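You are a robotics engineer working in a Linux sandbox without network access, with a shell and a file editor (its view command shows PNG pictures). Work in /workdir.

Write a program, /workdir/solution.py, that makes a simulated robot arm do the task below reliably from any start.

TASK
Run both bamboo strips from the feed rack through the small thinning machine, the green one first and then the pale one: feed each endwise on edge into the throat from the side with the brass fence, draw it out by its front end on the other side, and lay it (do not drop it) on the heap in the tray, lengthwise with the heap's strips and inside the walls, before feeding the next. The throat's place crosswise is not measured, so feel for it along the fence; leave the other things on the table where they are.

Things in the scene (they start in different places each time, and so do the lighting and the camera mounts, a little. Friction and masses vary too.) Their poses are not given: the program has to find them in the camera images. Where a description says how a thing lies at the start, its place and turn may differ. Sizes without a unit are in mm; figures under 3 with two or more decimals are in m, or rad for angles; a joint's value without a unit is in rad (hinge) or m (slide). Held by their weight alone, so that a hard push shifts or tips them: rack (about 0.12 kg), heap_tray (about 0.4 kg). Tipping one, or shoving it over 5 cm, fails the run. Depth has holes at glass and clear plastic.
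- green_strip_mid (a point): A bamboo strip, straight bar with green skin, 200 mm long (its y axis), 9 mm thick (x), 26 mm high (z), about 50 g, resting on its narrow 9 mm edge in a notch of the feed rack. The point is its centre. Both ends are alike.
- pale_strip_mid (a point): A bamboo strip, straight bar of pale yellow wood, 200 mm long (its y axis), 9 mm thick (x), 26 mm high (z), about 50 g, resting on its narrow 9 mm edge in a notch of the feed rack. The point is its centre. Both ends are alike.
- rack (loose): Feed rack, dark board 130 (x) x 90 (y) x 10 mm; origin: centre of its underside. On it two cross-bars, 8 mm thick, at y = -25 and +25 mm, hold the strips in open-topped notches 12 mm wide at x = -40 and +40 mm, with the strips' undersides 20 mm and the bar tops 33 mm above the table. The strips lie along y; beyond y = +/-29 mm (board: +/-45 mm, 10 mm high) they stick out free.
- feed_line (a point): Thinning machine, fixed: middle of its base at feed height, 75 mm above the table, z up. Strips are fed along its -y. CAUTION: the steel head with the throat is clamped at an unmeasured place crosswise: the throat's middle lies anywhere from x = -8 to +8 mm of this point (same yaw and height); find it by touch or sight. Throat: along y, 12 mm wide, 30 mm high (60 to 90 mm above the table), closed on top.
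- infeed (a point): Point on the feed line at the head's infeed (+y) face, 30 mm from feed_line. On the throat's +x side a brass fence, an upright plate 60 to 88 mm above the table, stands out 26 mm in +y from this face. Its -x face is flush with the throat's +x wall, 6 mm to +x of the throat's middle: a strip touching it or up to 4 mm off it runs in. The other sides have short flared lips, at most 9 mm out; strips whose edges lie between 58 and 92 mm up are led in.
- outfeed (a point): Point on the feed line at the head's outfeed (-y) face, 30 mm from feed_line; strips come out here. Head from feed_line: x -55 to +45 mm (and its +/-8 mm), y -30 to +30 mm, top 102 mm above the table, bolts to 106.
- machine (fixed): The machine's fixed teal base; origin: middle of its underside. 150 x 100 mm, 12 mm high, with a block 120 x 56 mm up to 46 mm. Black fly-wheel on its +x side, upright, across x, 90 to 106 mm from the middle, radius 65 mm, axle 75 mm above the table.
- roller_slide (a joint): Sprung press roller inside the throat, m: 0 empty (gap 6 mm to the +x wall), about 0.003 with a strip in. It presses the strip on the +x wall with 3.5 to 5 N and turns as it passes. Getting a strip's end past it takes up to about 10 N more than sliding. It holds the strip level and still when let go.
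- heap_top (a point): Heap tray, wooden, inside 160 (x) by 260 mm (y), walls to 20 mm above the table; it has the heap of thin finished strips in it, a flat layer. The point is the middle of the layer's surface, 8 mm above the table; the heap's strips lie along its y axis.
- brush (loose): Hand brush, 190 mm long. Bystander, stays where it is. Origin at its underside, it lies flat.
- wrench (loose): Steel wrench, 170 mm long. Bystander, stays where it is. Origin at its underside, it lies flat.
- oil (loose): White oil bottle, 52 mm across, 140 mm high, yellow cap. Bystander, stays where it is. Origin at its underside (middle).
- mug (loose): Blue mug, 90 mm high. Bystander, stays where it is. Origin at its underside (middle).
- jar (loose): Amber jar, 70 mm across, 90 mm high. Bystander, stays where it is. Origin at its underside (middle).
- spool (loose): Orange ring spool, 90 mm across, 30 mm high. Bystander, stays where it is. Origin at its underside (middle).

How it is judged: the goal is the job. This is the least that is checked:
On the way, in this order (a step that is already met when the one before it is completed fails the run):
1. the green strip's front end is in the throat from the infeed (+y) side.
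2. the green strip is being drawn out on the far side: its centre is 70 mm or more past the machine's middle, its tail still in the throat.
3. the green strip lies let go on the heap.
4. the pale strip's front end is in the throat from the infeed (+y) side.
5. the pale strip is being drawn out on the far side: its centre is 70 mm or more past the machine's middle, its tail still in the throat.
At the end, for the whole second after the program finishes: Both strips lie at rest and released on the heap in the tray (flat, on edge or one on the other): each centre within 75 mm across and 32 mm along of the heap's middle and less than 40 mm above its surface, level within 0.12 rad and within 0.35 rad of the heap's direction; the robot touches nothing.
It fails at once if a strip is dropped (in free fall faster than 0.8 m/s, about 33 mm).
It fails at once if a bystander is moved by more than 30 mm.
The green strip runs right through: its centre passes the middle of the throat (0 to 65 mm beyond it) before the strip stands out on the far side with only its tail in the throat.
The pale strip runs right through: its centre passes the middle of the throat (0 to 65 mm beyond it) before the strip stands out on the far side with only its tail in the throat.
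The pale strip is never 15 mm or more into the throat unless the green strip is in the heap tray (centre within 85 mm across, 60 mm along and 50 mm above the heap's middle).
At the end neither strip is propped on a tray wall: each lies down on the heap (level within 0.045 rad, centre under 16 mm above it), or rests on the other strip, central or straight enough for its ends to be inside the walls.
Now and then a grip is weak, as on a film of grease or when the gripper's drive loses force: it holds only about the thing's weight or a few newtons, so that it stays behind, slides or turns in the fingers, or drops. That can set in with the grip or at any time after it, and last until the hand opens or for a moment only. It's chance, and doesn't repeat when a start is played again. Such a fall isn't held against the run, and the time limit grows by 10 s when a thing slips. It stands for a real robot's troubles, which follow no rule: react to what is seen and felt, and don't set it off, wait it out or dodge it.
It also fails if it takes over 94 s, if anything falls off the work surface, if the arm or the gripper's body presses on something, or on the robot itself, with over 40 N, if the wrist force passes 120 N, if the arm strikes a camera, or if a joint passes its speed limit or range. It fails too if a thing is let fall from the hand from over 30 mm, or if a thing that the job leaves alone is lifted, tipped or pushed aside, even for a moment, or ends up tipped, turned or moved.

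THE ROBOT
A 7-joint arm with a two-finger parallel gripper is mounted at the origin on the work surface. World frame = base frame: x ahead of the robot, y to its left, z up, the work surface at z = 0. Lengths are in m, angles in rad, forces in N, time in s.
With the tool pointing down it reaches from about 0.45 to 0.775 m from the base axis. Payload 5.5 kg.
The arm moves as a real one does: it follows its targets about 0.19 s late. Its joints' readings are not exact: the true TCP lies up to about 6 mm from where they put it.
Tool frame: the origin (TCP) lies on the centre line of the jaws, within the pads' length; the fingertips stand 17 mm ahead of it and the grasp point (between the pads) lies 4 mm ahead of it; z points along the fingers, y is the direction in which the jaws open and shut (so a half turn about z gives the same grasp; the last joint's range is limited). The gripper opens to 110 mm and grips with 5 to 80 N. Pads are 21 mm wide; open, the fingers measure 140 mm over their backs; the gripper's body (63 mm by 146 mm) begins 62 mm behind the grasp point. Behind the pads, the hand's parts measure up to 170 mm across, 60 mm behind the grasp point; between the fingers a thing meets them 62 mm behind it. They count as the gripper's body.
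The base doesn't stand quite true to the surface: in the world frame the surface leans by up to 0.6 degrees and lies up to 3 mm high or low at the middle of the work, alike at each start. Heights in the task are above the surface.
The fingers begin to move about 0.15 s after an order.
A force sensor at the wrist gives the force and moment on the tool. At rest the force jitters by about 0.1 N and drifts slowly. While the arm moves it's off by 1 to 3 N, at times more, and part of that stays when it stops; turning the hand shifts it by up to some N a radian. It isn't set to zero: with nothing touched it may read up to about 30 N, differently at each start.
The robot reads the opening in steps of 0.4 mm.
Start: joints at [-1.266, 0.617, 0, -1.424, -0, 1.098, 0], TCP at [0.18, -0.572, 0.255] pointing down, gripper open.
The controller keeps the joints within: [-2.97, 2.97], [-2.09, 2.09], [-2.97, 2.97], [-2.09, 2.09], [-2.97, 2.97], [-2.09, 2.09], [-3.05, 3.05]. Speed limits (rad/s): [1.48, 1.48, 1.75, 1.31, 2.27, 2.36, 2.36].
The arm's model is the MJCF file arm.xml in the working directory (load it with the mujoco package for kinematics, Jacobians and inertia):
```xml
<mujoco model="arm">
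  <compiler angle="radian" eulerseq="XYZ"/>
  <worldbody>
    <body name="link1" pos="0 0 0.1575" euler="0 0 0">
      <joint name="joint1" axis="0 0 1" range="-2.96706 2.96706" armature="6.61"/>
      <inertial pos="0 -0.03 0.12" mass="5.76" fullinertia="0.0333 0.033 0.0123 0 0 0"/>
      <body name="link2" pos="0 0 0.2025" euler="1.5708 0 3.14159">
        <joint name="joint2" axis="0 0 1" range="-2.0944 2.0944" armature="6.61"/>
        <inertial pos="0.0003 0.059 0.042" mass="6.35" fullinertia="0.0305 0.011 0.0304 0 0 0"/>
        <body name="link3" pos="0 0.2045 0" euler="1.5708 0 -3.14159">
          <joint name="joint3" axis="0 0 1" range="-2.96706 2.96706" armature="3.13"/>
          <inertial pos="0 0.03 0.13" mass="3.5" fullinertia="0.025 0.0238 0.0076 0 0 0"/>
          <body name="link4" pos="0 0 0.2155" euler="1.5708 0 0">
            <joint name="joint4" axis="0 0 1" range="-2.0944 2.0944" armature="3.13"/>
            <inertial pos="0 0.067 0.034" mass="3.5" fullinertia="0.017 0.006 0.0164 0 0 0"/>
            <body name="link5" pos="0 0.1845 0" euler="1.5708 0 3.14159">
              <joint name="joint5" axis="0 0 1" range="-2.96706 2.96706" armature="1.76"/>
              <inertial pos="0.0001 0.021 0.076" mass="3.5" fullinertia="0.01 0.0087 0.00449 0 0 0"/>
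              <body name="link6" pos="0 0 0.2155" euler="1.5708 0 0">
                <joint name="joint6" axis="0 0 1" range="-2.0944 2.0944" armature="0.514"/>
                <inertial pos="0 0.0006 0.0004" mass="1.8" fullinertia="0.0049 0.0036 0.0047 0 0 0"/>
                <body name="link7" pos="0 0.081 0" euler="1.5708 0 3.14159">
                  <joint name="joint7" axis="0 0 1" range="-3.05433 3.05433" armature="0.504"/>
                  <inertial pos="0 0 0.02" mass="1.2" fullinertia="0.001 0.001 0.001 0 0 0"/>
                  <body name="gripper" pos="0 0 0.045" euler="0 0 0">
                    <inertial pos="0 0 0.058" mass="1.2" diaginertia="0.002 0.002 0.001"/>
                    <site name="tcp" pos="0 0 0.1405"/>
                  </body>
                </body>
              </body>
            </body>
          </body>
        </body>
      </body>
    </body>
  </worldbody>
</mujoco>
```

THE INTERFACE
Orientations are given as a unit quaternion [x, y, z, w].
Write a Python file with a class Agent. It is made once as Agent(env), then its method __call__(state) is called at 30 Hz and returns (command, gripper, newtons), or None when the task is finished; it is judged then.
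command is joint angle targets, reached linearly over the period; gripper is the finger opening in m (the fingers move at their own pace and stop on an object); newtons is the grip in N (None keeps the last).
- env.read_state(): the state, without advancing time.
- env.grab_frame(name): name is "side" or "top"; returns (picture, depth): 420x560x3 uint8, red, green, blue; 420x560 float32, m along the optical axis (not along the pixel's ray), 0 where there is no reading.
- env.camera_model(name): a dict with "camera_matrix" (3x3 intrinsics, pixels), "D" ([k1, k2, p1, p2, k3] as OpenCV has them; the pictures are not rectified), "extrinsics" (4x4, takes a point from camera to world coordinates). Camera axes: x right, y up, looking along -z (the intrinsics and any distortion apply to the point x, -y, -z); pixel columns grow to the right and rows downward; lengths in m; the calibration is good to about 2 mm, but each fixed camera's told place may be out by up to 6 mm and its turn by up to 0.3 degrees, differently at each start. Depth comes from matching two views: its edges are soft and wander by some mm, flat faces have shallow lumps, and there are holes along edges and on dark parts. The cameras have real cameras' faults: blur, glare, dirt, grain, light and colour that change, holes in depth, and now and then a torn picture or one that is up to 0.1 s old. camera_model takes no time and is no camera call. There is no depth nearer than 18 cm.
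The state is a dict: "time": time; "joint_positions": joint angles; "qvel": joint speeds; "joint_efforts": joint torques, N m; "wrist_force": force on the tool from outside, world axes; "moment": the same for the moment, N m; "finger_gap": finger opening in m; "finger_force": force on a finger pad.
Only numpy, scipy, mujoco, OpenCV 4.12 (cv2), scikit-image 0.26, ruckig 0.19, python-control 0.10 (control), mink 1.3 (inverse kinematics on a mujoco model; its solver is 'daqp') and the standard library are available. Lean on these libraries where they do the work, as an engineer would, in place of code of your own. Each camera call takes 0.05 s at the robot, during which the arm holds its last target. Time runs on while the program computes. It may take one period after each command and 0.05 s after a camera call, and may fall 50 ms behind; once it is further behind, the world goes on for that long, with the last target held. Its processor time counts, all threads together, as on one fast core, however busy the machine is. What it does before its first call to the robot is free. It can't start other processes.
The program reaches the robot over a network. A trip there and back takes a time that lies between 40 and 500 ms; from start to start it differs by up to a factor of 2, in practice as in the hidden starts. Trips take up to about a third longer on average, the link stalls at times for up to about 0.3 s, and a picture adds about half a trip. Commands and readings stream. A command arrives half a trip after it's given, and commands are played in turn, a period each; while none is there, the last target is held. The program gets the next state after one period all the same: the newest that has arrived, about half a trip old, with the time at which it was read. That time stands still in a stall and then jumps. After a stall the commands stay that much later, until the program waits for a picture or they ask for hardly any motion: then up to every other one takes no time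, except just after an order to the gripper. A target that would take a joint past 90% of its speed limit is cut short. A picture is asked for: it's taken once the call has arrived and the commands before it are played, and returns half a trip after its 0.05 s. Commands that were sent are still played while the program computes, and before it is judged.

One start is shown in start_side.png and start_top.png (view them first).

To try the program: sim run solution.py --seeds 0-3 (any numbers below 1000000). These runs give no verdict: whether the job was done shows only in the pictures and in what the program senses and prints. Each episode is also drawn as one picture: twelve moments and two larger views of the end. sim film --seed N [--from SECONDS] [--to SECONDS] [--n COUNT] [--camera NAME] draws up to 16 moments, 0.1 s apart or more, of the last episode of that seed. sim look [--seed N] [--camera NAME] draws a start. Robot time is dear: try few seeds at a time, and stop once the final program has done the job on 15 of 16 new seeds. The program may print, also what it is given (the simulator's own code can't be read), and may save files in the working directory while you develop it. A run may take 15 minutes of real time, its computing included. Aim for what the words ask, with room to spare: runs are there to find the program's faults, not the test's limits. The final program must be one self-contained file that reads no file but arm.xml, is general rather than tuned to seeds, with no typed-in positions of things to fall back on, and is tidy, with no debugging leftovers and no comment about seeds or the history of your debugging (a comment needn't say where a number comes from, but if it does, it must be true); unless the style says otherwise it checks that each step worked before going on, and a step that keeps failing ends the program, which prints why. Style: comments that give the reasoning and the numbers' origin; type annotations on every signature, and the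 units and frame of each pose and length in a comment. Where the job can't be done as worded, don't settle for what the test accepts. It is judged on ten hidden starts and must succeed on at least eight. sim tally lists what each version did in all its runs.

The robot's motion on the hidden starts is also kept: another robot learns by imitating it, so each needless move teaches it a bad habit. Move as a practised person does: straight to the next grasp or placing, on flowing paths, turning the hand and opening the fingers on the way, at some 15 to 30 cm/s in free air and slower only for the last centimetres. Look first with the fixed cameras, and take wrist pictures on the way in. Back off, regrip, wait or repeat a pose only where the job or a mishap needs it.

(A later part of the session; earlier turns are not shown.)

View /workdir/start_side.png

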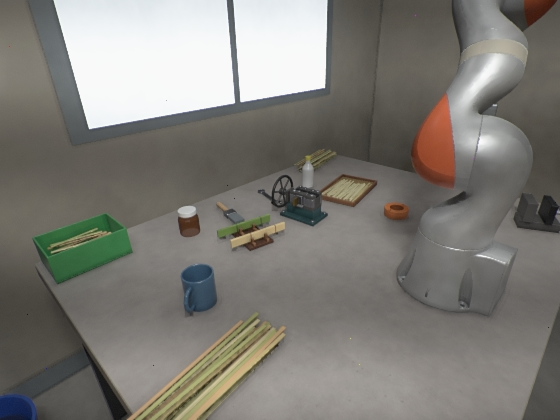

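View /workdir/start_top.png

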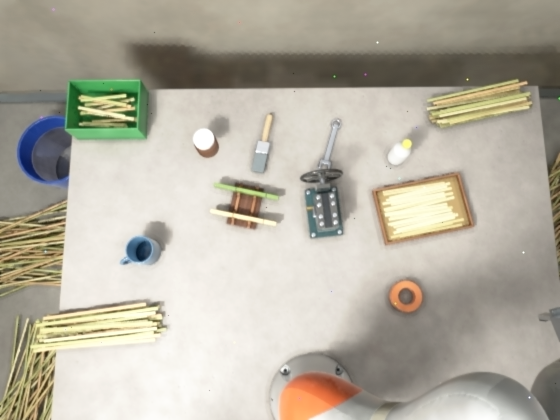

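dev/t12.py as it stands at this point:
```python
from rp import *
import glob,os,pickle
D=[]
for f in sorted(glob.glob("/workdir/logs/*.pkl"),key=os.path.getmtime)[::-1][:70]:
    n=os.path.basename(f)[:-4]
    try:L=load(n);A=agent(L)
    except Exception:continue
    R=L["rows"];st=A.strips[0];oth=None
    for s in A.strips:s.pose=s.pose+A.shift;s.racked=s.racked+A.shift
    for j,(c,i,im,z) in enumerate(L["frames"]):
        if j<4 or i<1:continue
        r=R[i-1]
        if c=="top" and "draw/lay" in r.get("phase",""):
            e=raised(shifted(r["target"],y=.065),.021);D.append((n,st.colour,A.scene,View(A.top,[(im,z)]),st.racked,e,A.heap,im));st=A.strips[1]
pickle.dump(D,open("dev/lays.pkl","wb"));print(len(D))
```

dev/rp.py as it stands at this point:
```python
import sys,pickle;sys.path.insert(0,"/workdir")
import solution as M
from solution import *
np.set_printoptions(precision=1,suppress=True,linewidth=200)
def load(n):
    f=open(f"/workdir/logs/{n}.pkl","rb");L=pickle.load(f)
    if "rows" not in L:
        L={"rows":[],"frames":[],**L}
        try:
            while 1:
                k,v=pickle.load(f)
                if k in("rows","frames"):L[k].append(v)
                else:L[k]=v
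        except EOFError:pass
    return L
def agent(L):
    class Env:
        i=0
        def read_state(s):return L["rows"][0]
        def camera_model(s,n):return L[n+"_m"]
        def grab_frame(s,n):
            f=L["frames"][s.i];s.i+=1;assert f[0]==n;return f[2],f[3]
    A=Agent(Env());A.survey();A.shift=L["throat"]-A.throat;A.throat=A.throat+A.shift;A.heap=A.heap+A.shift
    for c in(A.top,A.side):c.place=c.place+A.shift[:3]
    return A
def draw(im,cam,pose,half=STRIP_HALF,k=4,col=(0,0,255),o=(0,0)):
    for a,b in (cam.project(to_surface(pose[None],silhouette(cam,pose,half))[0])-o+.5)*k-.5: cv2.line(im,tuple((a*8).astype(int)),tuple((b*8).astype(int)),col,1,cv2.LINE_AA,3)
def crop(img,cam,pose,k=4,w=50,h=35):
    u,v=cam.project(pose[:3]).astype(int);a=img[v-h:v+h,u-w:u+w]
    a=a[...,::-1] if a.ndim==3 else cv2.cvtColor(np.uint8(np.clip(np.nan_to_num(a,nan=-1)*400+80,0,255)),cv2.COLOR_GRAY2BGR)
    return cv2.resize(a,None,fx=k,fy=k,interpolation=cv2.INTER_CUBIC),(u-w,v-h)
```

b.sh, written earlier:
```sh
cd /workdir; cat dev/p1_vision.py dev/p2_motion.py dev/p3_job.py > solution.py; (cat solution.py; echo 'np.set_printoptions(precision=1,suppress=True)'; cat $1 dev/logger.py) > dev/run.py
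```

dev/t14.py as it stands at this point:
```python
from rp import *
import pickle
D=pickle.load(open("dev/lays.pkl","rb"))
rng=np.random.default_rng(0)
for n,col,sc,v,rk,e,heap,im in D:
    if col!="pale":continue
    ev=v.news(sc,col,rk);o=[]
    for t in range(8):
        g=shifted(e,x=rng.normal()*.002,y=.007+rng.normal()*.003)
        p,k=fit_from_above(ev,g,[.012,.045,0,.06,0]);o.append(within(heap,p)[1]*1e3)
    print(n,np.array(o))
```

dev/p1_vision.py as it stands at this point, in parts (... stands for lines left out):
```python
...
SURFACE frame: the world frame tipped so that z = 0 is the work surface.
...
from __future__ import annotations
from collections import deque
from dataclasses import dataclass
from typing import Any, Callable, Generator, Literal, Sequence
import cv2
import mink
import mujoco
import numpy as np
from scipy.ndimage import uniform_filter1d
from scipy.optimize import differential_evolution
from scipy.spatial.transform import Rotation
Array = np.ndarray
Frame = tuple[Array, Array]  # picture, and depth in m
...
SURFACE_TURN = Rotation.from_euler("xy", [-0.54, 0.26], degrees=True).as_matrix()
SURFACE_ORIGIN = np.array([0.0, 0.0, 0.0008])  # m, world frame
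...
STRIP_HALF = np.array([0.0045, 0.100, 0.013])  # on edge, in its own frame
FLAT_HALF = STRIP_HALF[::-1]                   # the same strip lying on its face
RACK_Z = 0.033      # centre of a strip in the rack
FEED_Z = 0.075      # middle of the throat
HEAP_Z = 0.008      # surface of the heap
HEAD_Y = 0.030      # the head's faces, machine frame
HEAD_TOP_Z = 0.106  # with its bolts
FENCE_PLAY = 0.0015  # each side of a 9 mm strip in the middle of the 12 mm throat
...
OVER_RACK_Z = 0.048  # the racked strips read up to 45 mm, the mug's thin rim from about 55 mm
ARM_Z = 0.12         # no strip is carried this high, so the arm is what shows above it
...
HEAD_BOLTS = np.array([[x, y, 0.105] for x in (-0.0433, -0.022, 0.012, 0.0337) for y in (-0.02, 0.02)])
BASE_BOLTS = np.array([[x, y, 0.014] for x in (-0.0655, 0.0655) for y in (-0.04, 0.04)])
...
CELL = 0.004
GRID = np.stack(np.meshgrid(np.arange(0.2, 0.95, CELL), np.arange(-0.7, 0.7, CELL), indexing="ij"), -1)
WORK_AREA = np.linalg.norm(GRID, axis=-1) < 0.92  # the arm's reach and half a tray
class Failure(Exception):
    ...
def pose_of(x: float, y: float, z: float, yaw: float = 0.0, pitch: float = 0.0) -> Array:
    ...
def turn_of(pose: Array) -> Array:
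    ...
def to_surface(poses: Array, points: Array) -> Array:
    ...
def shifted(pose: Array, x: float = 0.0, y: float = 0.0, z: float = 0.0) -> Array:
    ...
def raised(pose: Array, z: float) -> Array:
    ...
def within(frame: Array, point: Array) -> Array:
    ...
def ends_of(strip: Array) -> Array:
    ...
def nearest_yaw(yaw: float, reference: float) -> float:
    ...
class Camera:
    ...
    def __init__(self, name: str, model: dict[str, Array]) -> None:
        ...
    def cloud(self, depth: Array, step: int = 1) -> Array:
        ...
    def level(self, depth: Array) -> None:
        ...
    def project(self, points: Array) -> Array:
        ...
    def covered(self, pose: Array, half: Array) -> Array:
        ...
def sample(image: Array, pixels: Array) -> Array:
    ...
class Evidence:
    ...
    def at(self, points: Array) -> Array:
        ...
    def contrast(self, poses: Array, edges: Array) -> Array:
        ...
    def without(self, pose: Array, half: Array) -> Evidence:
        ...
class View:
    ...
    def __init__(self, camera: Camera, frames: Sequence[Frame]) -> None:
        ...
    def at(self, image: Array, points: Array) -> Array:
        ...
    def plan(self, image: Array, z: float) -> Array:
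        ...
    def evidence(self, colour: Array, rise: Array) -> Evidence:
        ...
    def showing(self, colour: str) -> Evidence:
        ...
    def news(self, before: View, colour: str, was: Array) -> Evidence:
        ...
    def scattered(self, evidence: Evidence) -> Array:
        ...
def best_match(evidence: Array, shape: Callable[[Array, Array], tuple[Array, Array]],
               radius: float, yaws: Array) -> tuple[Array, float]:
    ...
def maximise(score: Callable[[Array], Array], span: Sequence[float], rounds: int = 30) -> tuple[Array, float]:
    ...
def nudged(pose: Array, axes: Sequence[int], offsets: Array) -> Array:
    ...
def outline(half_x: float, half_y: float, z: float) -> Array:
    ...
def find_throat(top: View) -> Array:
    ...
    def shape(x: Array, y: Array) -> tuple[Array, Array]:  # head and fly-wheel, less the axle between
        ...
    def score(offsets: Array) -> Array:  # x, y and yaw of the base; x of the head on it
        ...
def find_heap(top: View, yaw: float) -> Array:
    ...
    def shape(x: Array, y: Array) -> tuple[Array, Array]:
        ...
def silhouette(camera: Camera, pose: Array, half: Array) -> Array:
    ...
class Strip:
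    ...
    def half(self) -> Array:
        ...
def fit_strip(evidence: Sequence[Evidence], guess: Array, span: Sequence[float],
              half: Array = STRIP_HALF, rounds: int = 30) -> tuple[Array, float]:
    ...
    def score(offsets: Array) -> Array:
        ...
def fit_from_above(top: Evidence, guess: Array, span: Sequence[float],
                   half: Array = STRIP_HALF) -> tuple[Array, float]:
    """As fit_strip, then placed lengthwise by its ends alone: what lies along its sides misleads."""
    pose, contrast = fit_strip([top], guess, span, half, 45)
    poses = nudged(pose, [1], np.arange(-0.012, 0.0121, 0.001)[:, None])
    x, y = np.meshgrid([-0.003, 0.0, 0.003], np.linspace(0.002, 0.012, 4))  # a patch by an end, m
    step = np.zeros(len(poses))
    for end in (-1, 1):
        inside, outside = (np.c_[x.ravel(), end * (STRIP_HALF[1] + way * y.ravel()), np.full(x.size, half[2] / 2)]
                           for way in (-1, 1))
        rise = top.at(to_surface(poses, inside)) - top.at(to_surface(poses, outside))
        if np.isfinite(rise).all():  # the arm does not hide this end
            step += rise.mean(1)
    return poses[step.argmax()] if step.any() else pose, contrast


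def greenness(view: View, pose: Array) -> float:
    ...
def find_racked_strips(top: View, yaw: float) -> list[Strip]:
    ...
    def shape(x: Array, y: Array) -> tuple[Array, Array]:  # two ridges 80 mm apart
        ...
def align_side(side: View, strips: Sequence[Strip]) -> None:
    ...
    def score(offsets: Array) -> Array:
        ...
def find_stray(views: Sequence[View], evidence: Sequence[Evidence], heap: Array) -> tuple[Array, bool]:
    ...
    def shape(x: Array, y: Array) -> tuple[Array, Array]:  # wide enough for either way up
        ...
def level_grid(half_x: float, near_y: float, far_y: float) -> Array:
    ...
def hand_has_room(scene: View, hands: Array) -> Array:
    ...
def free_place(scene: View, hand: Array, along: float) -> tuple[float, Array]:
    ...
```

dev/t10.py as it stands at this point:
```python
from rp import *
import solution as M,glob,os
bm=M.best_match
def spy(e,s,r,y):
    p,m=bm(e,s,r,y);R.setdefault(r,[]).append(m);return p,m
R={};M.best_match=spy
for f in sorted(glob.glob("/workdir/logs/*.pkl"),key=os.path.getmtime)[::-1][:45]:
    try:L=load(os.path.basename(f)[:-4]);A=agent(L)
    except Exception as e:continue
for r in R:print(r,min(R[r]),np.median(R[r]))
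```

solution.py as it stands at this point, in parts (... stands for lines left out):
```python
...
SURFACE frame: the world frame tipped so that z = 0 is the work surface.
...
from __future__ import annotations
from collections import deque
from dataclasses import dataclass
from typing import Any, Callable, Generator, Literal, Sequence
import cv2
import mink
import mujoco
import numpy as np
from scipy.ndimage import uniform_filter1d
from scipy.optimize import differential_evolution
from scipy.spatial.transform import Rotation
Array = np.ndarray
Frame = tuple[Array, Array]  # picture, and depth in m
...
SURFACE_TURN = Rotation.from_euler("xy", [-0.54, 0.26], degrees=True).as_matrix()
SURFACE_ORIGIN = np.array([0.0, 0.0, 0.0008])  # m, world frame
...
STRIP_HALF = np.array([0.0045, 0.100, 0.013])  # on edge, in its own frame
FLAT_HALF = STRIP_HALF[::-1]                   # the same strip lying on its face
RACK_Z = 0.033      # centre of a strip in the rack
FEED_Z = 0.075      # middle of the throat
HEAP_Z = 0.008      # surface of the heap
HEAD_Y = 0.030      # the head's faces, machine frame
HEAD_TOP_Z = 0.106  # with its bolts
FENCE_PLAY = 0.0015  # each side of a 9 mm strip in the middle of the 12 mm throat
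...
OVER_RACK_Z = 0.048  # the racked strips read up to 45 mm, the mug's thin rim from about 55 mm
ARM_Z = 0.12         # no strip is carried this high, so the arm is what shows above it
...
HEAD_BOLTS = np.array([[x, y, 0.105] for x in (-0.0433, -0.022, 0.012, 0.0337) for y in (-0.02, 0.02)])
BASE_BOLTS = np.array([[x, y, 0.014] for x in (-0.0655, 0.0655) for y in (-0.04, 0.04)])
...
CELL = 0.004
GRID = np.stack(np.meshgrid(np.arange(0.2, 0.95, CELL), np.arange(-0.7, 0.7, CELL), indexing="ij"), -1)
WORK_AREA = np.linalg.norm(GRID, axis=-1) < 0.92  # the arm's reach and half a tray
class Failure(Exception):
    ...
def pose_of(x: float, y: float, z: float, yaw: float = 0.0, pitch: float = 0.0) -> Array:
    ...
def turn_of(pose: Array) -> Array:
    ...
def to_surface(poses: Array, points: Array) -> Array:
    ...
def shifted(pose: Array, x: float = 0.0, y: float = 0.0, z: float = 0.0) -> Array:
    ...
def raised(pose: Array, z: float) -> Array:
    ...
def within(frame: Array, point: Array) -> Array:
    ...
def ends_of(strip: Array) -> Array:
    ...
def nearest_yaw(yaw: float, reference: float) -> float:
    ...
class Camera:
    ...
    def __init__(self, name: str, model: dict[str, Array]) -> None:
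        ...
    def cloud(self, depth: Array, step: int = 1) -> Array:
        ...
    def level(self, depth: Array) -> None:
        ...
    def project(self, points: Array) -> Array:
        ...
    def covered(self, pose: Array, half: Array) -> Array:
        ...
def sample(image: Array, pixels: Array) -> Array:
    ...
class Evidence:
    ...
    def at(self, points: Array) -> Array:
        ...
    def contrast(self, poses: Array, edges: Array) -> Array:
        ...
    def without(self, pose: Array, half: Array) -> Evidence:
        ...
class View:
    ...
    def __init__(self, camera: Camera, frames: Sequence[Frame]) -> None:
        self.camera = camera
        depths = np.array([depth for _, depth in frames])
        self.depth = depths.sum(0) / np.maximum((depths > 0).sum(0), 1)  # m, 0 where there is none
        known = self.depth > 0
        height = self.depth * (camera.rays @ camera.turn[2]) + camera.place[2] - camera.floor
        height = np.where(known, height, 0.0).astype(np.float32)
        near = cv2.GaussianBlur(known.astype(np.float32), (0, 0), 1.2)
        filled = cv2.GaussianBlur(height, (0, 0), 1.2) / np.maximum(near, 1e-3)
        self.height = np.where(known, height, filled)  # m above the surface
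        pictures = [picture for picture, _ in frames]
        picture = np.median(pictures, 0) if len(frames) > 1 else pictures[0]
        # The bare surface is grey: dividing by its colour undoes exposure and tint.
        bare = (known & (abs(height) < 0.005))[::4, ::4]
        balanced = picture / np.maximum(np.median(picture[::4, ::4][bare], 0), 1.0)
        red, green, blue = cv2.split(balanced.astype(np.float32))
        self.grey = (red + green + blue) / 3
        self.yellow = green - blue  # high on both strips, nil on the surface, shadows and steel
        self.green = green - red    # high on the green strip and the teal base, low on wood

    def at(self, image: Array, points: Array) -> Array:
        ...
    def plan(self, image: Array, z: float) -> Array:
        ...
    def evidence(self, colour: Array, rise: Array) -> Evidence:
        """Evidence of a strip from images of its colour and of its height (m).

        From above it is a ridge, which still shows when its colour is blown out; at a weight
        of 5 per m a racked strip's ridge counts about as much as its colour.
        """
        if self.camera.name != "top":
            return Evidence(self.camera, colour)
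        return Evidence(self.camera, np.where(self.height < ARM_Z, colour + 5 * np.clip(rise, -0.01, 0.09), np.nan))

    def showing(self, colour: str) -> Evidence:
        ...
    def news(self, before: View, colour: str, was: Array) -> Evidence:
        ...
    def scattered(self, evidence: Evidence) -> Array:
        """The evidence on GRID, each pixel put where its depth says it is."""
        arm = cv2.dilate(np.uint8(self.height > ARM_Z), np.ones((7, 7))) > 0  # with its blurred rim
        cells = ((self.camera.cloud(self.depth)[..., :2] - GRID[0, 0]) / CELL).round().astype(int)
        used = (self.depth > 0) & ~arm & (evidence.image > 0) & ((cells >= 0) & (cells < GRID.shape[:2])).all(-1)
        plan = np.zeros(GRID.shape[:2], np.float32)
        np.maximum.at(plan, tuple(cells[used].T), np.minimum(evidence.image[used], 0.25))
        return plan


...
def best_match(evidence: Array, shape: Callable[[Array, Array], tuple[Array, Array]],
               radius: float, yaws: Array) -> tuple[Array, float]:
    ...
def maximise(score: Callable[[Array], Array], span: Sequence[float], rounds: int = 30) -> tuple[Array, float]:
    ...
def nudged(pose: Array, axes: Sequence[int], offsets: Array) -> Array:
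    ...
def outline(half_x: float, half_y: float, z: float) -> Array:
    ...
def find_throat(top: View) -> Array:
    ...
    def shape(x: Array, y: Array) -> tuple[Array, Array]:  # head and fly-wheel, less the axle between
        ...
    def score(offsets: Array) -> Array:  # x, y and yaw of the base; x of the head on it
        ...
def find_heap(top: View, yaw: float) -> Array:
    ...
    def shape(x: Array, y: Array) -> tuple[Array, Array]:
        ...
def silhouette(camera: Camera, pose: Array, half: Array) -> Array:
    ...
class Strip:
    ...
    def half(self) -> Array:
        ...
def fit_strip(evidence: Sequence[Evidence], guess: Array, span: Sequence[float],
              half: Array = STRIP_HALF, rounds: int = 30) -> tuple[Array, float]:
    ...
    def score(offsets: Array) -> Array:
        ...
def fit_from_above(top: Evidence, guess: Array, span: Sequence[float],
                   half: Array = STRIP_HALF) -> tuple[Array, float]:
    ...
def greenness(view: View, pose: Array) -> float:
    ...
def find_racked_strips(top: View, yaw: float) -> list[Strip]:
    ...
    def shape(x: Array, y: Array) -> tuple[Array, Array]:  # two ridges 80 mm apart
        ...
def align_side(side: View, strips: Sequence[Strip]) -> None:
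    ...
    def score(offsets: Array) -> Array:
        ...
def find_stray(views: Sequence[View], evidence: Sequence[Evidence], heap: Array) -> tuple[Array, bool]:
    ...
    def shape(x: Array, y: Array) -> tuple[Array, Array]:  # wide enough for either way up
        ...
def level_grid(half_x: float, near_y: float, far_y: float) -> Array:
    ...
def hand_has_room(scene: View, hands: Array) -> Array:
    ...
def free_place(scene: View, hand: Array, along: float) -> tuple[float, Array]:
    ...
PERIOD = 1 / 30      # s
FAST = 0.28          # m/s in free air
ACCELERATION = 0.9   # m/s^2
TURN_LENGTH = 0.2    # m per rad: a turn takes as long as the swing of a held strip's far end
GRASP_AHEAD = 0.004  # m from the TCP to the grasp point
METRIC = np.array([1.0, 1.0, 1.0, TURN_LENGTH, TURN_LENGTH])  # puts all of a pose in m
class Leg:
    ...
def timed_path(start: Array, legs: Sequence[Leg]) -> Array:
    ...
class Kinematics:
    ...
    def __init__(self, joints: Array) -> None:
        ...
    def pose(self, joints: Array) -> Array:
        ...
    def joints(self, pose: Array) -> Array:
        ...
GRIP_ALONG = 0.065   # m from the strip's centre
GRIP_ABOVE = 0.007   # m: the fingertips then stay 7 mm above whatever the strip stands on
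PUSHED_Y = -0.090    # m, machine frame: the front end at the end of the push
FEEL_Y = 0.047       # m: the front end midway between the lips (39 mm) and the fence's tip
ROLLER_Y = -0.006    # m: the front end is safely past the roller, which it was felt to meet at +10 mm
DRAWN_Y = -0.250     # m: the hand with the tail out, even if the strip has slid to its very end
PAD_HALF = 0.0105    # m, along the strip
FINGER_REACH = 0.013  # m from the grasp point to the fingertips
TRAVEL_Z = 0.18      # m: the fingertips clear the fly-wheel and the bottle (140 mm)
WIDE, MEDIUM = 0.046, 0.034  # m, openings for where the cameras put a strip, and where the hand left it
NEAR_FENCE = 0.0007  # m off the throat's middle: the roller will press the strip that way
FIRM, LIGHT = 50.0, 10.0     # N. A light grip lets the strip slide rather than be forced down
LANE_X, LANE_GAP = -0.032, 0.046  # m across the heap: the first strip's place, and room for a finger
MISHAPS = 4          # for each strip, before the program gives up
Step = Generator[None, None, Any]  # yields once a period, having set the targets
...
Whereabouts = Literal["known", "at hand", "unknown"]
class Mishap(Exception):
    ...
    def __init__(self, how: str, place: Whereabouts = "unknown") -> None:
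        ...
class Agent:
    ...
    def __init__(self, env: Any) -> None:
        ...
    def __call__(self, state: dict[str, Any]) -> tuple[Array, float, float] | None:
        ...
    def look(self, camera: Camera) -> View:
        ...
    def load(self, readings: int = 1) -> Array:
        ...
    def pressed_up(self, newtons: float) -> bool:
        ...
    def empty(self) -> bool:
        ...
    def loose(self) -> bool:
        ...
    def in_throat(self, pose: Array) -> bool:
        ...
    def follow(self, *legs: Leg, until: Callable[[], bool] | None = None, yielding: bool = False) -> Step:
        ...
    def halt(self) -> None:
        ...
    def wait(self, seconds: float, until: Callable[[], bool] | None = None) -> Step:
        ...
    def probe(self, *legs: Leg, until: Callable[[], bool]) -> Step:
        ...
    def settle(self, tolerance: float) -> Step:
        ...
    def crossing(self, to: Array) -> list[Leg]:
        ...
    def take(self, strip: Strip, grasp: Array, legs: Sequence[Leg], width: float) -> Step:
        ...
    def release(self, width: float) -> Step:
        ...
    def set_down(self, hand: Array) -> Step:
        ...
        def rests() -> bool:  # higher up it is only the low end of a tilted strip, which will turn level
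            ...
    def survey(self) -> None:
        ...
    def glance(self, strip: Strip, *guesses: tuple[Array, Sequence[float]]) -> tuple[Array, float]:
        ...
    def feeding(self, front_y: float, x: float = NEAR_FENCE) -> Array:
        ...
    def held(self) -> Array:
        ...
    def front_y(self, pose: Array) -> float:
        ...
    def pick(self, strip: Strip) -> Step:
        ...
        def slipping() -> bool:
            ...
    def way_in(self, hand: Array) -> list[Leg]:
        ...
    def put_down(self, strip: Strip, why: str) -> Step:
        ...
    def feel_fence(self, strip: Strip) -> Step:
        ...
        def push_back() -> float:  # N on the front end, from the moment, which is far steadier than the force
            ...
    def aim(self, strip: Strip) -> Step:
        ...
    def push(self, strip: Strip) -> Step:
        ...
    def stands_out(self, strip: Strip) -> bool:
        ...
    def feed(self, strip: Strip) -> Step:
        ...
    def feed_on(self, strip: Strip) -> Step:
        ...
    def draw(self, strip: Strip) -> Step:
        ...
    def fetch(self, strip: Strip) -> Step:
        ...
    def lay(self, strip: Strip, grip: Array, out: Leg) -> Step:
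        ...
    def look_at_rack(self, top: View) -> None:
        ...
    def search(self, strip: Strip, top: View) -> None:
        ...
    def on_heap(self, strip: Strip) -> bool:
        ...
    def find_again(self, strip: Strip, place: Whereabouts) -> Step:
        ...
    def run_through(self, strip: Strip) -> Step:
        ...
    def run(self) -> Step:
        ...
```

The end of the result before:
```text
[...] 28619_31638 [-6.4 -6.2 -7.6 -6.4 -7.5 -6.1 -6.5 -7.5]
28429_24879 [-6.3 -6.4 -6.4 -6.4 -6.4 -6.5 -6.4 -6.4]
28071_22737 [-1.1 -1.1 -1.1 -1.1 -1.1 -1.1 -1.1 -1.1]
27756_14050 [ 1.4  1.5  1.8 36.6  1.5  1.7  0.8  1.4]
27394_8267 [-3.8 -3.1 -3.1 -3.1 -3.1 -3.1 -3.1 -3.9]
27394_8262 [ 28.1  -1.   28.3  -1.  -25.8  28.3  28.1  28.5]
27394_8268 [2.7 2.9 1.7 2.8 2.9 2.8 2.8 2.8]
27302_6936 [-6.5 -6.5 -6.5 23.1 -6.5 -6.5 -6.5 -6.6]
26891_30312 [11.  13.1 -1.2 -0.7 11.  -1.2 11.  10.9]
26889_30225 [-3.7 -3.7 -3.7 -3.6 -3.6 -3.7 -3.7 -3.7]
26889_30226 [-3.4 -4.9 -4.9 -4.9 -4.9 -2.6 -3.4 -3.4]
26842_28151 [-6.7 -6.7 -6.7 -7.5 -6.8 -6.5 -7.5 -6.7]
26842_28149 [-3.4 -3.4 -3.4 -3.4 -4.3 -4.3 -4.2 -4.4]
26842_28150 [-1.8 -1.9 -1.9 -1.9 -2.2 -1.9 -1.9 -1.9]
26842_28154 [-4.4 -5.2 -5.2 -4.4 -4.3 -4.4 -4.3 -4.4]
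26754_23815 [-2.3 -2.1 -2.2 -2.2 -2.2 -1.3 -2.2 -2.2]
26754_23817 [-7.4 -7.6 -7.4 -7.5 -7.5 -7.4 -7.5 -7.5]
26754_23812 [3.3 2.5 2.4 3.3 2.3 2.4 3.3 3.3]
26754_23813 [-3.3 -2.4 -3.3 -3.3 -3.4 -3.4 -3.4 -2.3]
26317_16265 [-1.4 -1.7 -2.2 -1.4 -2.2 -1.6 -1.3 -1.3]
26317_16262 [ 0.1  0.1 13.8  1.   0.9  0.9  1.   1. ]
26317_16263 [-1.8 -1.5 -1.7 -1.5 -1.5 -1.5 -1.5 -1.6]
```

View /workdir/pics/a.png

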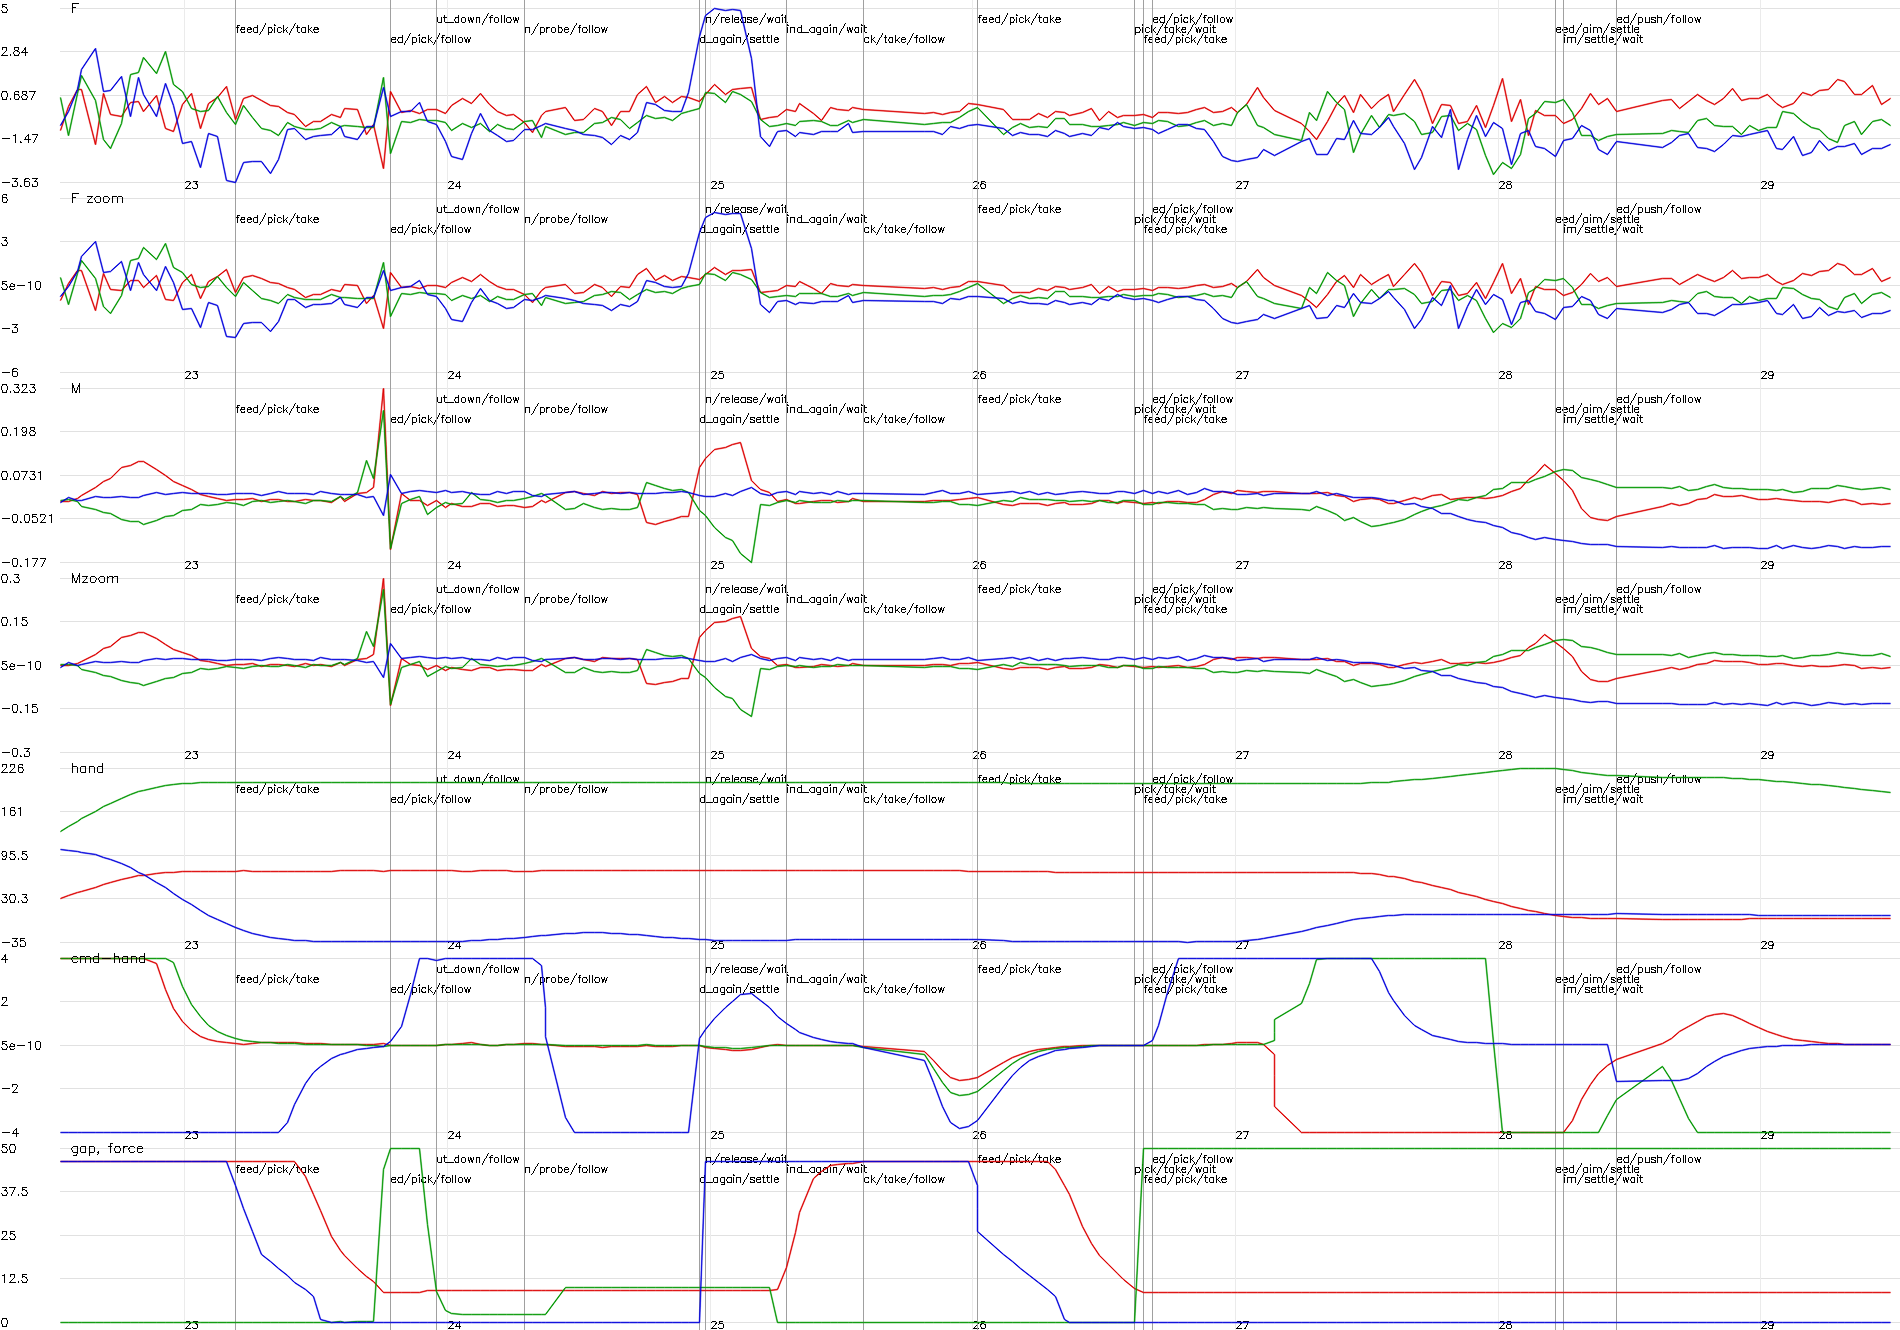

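```bash
cd /workdir && cp solution.py dev/v_584244.py && python - <<'E'
p='dev/p1_vision.py';s=open(p).read()
s=s.replace('''        self.height = np.where(known, height, filled)  # m above the surface
''','''        self.height = np.where(known, height, filled)  # m above the surface
        self.arm = cv2.dilate(np.uint8(self.height > ARM_Z), np.ones((7, 7))) > 0  # with its blurred rim
''')
s=s.replace("np.where(self.height < ARM_Z, colour + 5 * np.clip(rise, -0.01, 0.09), np.nan))","np.where(self.arm, np.nan, colour + 5 * np.clip(rise, -0.01, 0.09)))")
s=s.replace('''        arm = cv2.dilate(np.uint8(self.height > ARM_Z), np.ones((7, 7))) > 0  # with its blurred rim
        cells''','''        cells''')
s=s.replace("& ~arm &","& ~self.arm &")
open(p,'w').write(s)
E
sh dev/b.sh; python dev/t12.py; cat > dev/t14.py <<'E'
from rp import *
import pickle
D=pickle.load(open("dev/lays.pkl","rb"))
rng=np.random.default_rng(0)
for n,col,sc,v,rk,e,heap,im in D:
    ev=v.news(sc,col,rk);o=[];K=[]
    for t in range(20):
        g=shifted(e,x=rng.normal()*.002,y=.007+rng.normal()*.003)
        p,k=fit_from_above(ev,g,[.012,.045,0,.06,0]);o.append(within(heap,p)[1]*1e3);K.append(k)
    print(n,col,np.percentile(o,[0,10,50,90,100]),"%.3f"%min(K))
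E
python dev/t14.py
```

```text
51
28619_31637 green [-2.5 -2.5 -2.4 -1.4 -1.4] 0.095
28619_31637 pale [-3.5 -3.5 -3.5 -3.5 -3.4] 0.039
28619_31638 green [-4.9 -4.8 -4.7 -4.6 -4.5] 0.082
28619_31638 pale [-7.  -6.4 -6.3 -6.2 -6.1] 0.039
28429_24879 green [-4.1 -4.1 -4.  -4.  -4. ] 0.097
28429_24879 pale [-6.8 -6.6 -6.5 -6.4 -6.4] 0.048
28071_22737 green [-1.3 -1.2 -1.1 -0.2 -0.1] 0.105
28071_22737 pale [-1.6 -1.5 -1.3 -1.3 -1.3] 0.051
27998_20439 green [-2.9 -2.8 -2.7 -2.6 -1.8] 0.023
27998_20442 green [-0.5 -0.4 -0.3 -0.2 -0.2] 0.103
27873_16741 green [-2.3 -1.5 -0.9  0.1  0.1] 0.101
27756_14050 green [-7.6 -7.6 -7.5 -7.4 -7.3] 0.105
27756_14050 pale [ 0.8  0.9  1.   1.1 36.3] 0.049
27394_8267 green [-7.  -6.8 -6.6 -6.  -6. ] 0.129
27394_8267 pale [-3.9 -3.9 -3.9 -3.1 -2.9] 0.074
27394_8262 green [-9.  -8.9 -8.8 -8.7 -8.7] 0.190
27394_8262 pale [-25.7   0.2  18.6  28.3  29.1] 0.006
27394_8268 green [-3.6 -3.6 -3.5 -3.5 -3.5] 0.096
27394_8268 pale [2.6 2.7 2.9 2.9 2.9] 0.040
27302_6936 green [-8.6 -8.5 -7.8 -7.7 -7.7] 0.087
27302_6936 pale [-6.9 -6.4 -5.9 -5.9 -5.9] 0.062
27186_5686 green [-5.9 -5.8 -5.1 -3.9 -3.9] 0.090
26900_30854 green [ 2.8  2.8  3.9  3.9 18.3] 0.090
26891_30312 green [-1.4 -1.4 -1.3 -1.2 -1.1] 0.120
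26891_30312 pale [-1.3 -1.2 -0.3  1.1 12.4] 0.046
26889_30225 green [-4.5 -4.5 -3.8  0.5 36.6] 0.192
26889_30225 pale [-3.9 -3.7 -3.7 -3.7 51.7] 0.074
26889_30226 green [1.4 1.5 1.5 2.2 2.3] 0.104
26889_30226 pale [-3.8 -3.7 -3.4 -3.4 -2.6] 0.052
26842_28151 green [-5.6 -5.5 -4.6 -4.6 -4.5] 0.109
26842_28151 pale [-6.9 -6.9 -6.8 -5.9 -5.8] 0.042
26842_28149 green [-6.5 -6.2 -5.9 -5.7 -5.6] 0.080
26842_28149 pale [-4.7 -4.7 -4.4 -3.7 -3.5] 0.053
26842_28150 green [-3.3 -3.3 -2.4 -2.3 -2.3] 0.094
26842_28150 pale [-2.3 -2.3 -1.8 -1.8 -1.7] 0.035
26842_28154 green [-8.7 -8.7 -8.7 -8.7 -8.7] 0.090
26842_28154 pale [-5.3 -5.3 -5.3  0.5 43.7] 0.038
26754_23815 green [-8.1 -8.1 -8.  -7.9 -7.8] 0.098
26754_23815 pale [-2.2 -2.2 -2.2 -2.2 -2.1] 0.060
26754_23817 green [-2.2 -2.1 -2.  -1.1 -1.1] 0.097
26754_23817 pale [-7.7 -7.7 -7.2 -4.7 -2.7] 0.036
26754_23812 green [-2.2 -2.2 -2.2 -2.2 -2.1] 0.103
26754_23812 pale [2.4 2.4 2.4 3.4 3.4] 0.060
26754_23813 green [-4.7 -4.7 -3.7 -3.6 -3.6] 0.102
26754_23813 pale [-4.9 -4.9 -4.8 -3.9 -3.8] 0.058
26317_16265 green [-7.7 -7.6 -0.5 -0.4 -0.4] 0.101
26317_16265 pale [-1.9 -1.8 -1.7 -1.4 -1.4] 0.061
26317_16262 green [-2.8 -2.8 -2.8 -1.9 -1.8] 0.101
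26317_16262 pale [0.1 0.1 0.1 0.1 0.8] 0.057
26317_16263 green [-0.7 -0.5  0.4  0.6  0.9] 0.106
26317_16263 pale [-1.7 -1.7 -1.6 -1.5 -1.4] 0.054
```

```bash
cd /workdir && python - <<'E'
p='dev/p1_vision.py';s=open(p).read()
s=s.replace('''    pose, contrast = fit_strip([top], guess, span, half, 45)
''','''    pose, contrast = fit_strip([top], guess, span, half, 45)
    # Its long sides fit almost as well anywhere along it, so that direction is tried step by step.
    poses = nudged(pose, [1], within(pose, guess)[1] + np.arange(-span[1], span[1], 0.002)[:, None])
    pose = poses[top.contrast(poses, silhouette(top.camera, pose, half)).argmax()]
''')
open(p,'w').write(s)
E
sh dev/b.sh; sed -i 's/range(20)/range(40)/' dev/t14.py; python dev/t14.py | awk '{print}' | cut -c1-70; cat > dev/t15.py <<'E'
import rp,glob,os,importlib.util,sys,numpy as np
sp=importlib.util.spec_from_file_location("old","/workdir/dev/v_584244.py");O=importlib.util.module_from_spec(sp);sys.modules["old"]=O;sp.loader.exec_module(O)
for f in sorted(glob.glob("/workdir/logs/*.pkl"),key=os.path.getmtime)[::-1][:50]:
    try:L=rp.load(os.path.basename(f)[:-4]);rp.Agent=rp.M.Agent;A=rp.agent(L);rp.Agent=O.Agent;B=rp.agent(L)
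    except Exception as e:continue
    print(f[-15:],*[rp.within(b.pose,a.pose)[:2]*1e3 for a,b in zip(A.strips,B.strips)])
E
python dev/t15.py
```

```text
28619_31637 green [-2.9 -2.4 -2.  -1.4 -1.3] 0.095
28619_31637 pale [-3.9 -3.7 -3.2 -3.  -2.9] 0.038
28619_31638 green [-5.1 -4.9 -4.4 -4.2 -4.1] 0.082
28619_31638 pale [-7.1 -6.8 -6.4 -5.9 -5.8] 0.039
28429_24879 green [-4.5 -4.3 -3.9 -3.6 -3.4] 0.097
28429_24879 pale [-7.  -6.8 -6.3 -5.9 -5.8] 0.048
28071_22737 green [-1.4 -1.1 -0.6 -0.4 -0.3] 0.105
28071_22737 pale [-2.  -1.9 -1.4 -1.1 -1.1] 0.051
27998_20439 green [-2.9 -2.7 -2.4 -1.9 -1.8] 0.019
27998_20442 green [-0.5 -0.4  0.   0.4  0.5] 0.103
27873_16741 green [-2.1 -1.7 -0.9 -0.4  0.2] 0.101
27756_14050 green [-8.  -7.9 -7.4 -7.1 -7. ] 0.104
27756_14050 pale [ 0.7  1.   1.3  1.8 36.4] 0.049
27394_8267 green [-7.1 -6.9 -6.4 -6.  -5.9] 0.129
27394_8267 pale [-3.9 -3.8 -3.4 -3.  -3. ] 0.074
27394_8262 green [-9.3 -9.1 -8.7 -8.3 -8.3] 0.190
27394_8262 pale [-25.8 -25.4   9.3  28.7  35.3] 0.005
27394_8268 green [-3.9 -3.9 -3.5 -3.1 -2.9] 0.096
27394_8268 pale [1.6 2.6 2.9 3.5 3.5] 0.040
27302_6936 green [-8.6 -8.5 -8.1 -7.8 -7.7] 0.087
27302_6936 pale [-7.1 -6.8 -6.4 -6.  -5.8] 0.062
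27186_5686 green [-6.1 -5.9 -5.4 -3.9 -3.8] 0.090
26900_30854 green [ 2.9  3.   3.4  3.9 18.3] 0.090
26891_30312 green [-1.8 -1.7 -1.2 -0.9 -0.8] 0.120
26891_30312 pale [-1.5 -1.2 -0.7  0.6 36. ] 0.045
26889_30225 green [-4.4 -4.3 -3.9 -3.5 -3.3] 0.192
26889_30225 pale [-4.3 -4.  -3.6 -3.2 -3.1] 0.078
26889_30226 green [1.5 1.6 2.  2.4 2.4] 0.104
26889_30226 pale [-4.2 -4.  -3.5 -2.8 -2.6] 0.052
26842_28151 green [-5.8 -5.4 -4.9 -4.6 -4.4] 0.109
26842_28151 pale [-7.2 -6.8 -6.2 -5.6 -5.4] 0.041
26842_28149 green [-6.7 -6.6 -6.  -5.5 -5.3] 0.080
26842_28149 pale [-4.7 -4.5 -4.1 -3.7 -3.4] 0.053
26842_28150 green [-3.3 -3.2 -2.8 -2.3 -2.2] 0.094
26842_28150 pale [-2.8 -2.5 -1.8 -1.5 -1.3] 0.033
26842_28154 green [-9.8 -9.5 -9.1 -8.6 -8.5] 0.090
26842_28154 pale [-5.5 -5.2 -4.7 -4.4 -4.2] 0.038
26754_23815 green [-8.7 -8.6 -8.2 -7.8 -7.6] 0.098
26754_23815 pale [-2.4 -2.2 -1.8 -1.5 -1.4] 0.059
26754_23817 green [-2.3 -2.  -1.5 -1.1 -0.7] 0.097
26754_23817 pale [-8.  -7.9 -7.1 -6.  -3.1] 0.036
26754_23812 green [-2.8 -2.7 -2.4 -2.  -1.8] 0.103
26754_23812 pale [2.3 2.5 2.8 3.1 3.3] 0.059
26754_23813 green [-4.8 -4.7 -4.2 -3.8 -3.6] 0.102
26754_23813 pale [-5.  -4.8 -4.5 -4.  -3.8] 0.058
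26317_16265 green [-8.6 -8.3 -1.   0.1  0.4] 0.101
26317_16265 pale [-2.2 -2.2 -1.8 -1.4 -1.3] 0.061
26317_16262 green [-3.  -2.8 -2.4 -2.1 -1.9] 0.101
26317_16262 pale [-0.7 -0.6  0.3  0.8  1.1] 0.057
26317_16263 green [-1.2 -0.6  0.3  0.9  1.1] 0.106
26317_16263 pale [-2.3 -2.1 -1.9 -1.4 -1.3] 0.054
28619_31637.pkl [-0.   0.2] [0.  0.5]
28619_31638.pkl [0.  0.3] [ 0.  -0.4]
28429_24879.pkl [0.  0.4] [ 0.  -0.1]
28071_22737.pkl [0.  0.3] [-0.   0.3]
28071_22734.pkl [0.  0.1] [ 0.  -0.1]
27998_20439.pkl [0.  0.3] [-0.   0.3]
27998_20442.pkl [0.  0.1] [ 0.  -0.1]
27873_16741.pkl [0.  0.3] [-0.   0.3]
27873_16742.pkl [0.  0.1] [ 0.  -0.1]
27756_14050.pkl [0.  0.5] [-0.  -0.4]
27756_14053.pkl [0.  0.1] [ 0.  -0.1]
27599_11975.pkl [0.  0.5] [-0.  -0.4]
27599_11972.pkl [0.  0.1] [ 0.  -0.1]
/27394_8267.pkl [ 0.  -0.4] [ 0.  -0.2]
/27394_8262.pkl [0.  0.6] [-0.   0.1]
/27394_8268.pkl [0. 0.] [-0.  -0.2]
/27302_6936.pkl [-0.   0.5] [ 0.  -0.4]
/27186_5686.pkl [-0.  -0.1] [ 0.  -0.1]
26900_30854.pkl [-0.  -0.2] [-0.  -0.2]
26891_30312.pkl [ 0.  -0.4] [ 0.  -0.2]
26889_30225.pkl [-0.   0.3] [-0.  -0.3]
26889_30226.pkl [0.  0.4] [ 0.  -0.1]
26842_28151.pkl [0.  0.5] [-0.  -0.4]
26842_28149.pkl [-0.   0.5] [ 0.  -0.4]
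26842_28150.pkl [-0. -0.] [0.  0.7]
26842_28154.pkl [-0.  -0.5] [-0.   0.2]
26754_23815.pkl [ 0.  -0.2] [-0.   0.4]
26754_23817.pkl [0.  0.1] [0.  0.3]
26754_23812.pkl [-0.   0.7] [-0.  0.]
26754_23813.pkl [-0.   0.5] [-0.  -0.1]
26317_16265.pkl [ 0.  -0.2] [-0.   0.4]
26317_16262.pkl [-0.  -0.2] [-0.  -0.1]
26317_16263.pkl [0.  0.3] [-0.   0.3]
25144_13042.pkl [-0.   0.2] [-0.  -0.3]
25144_13043.pkl [0.  0.3] [-0.   0.3]
```

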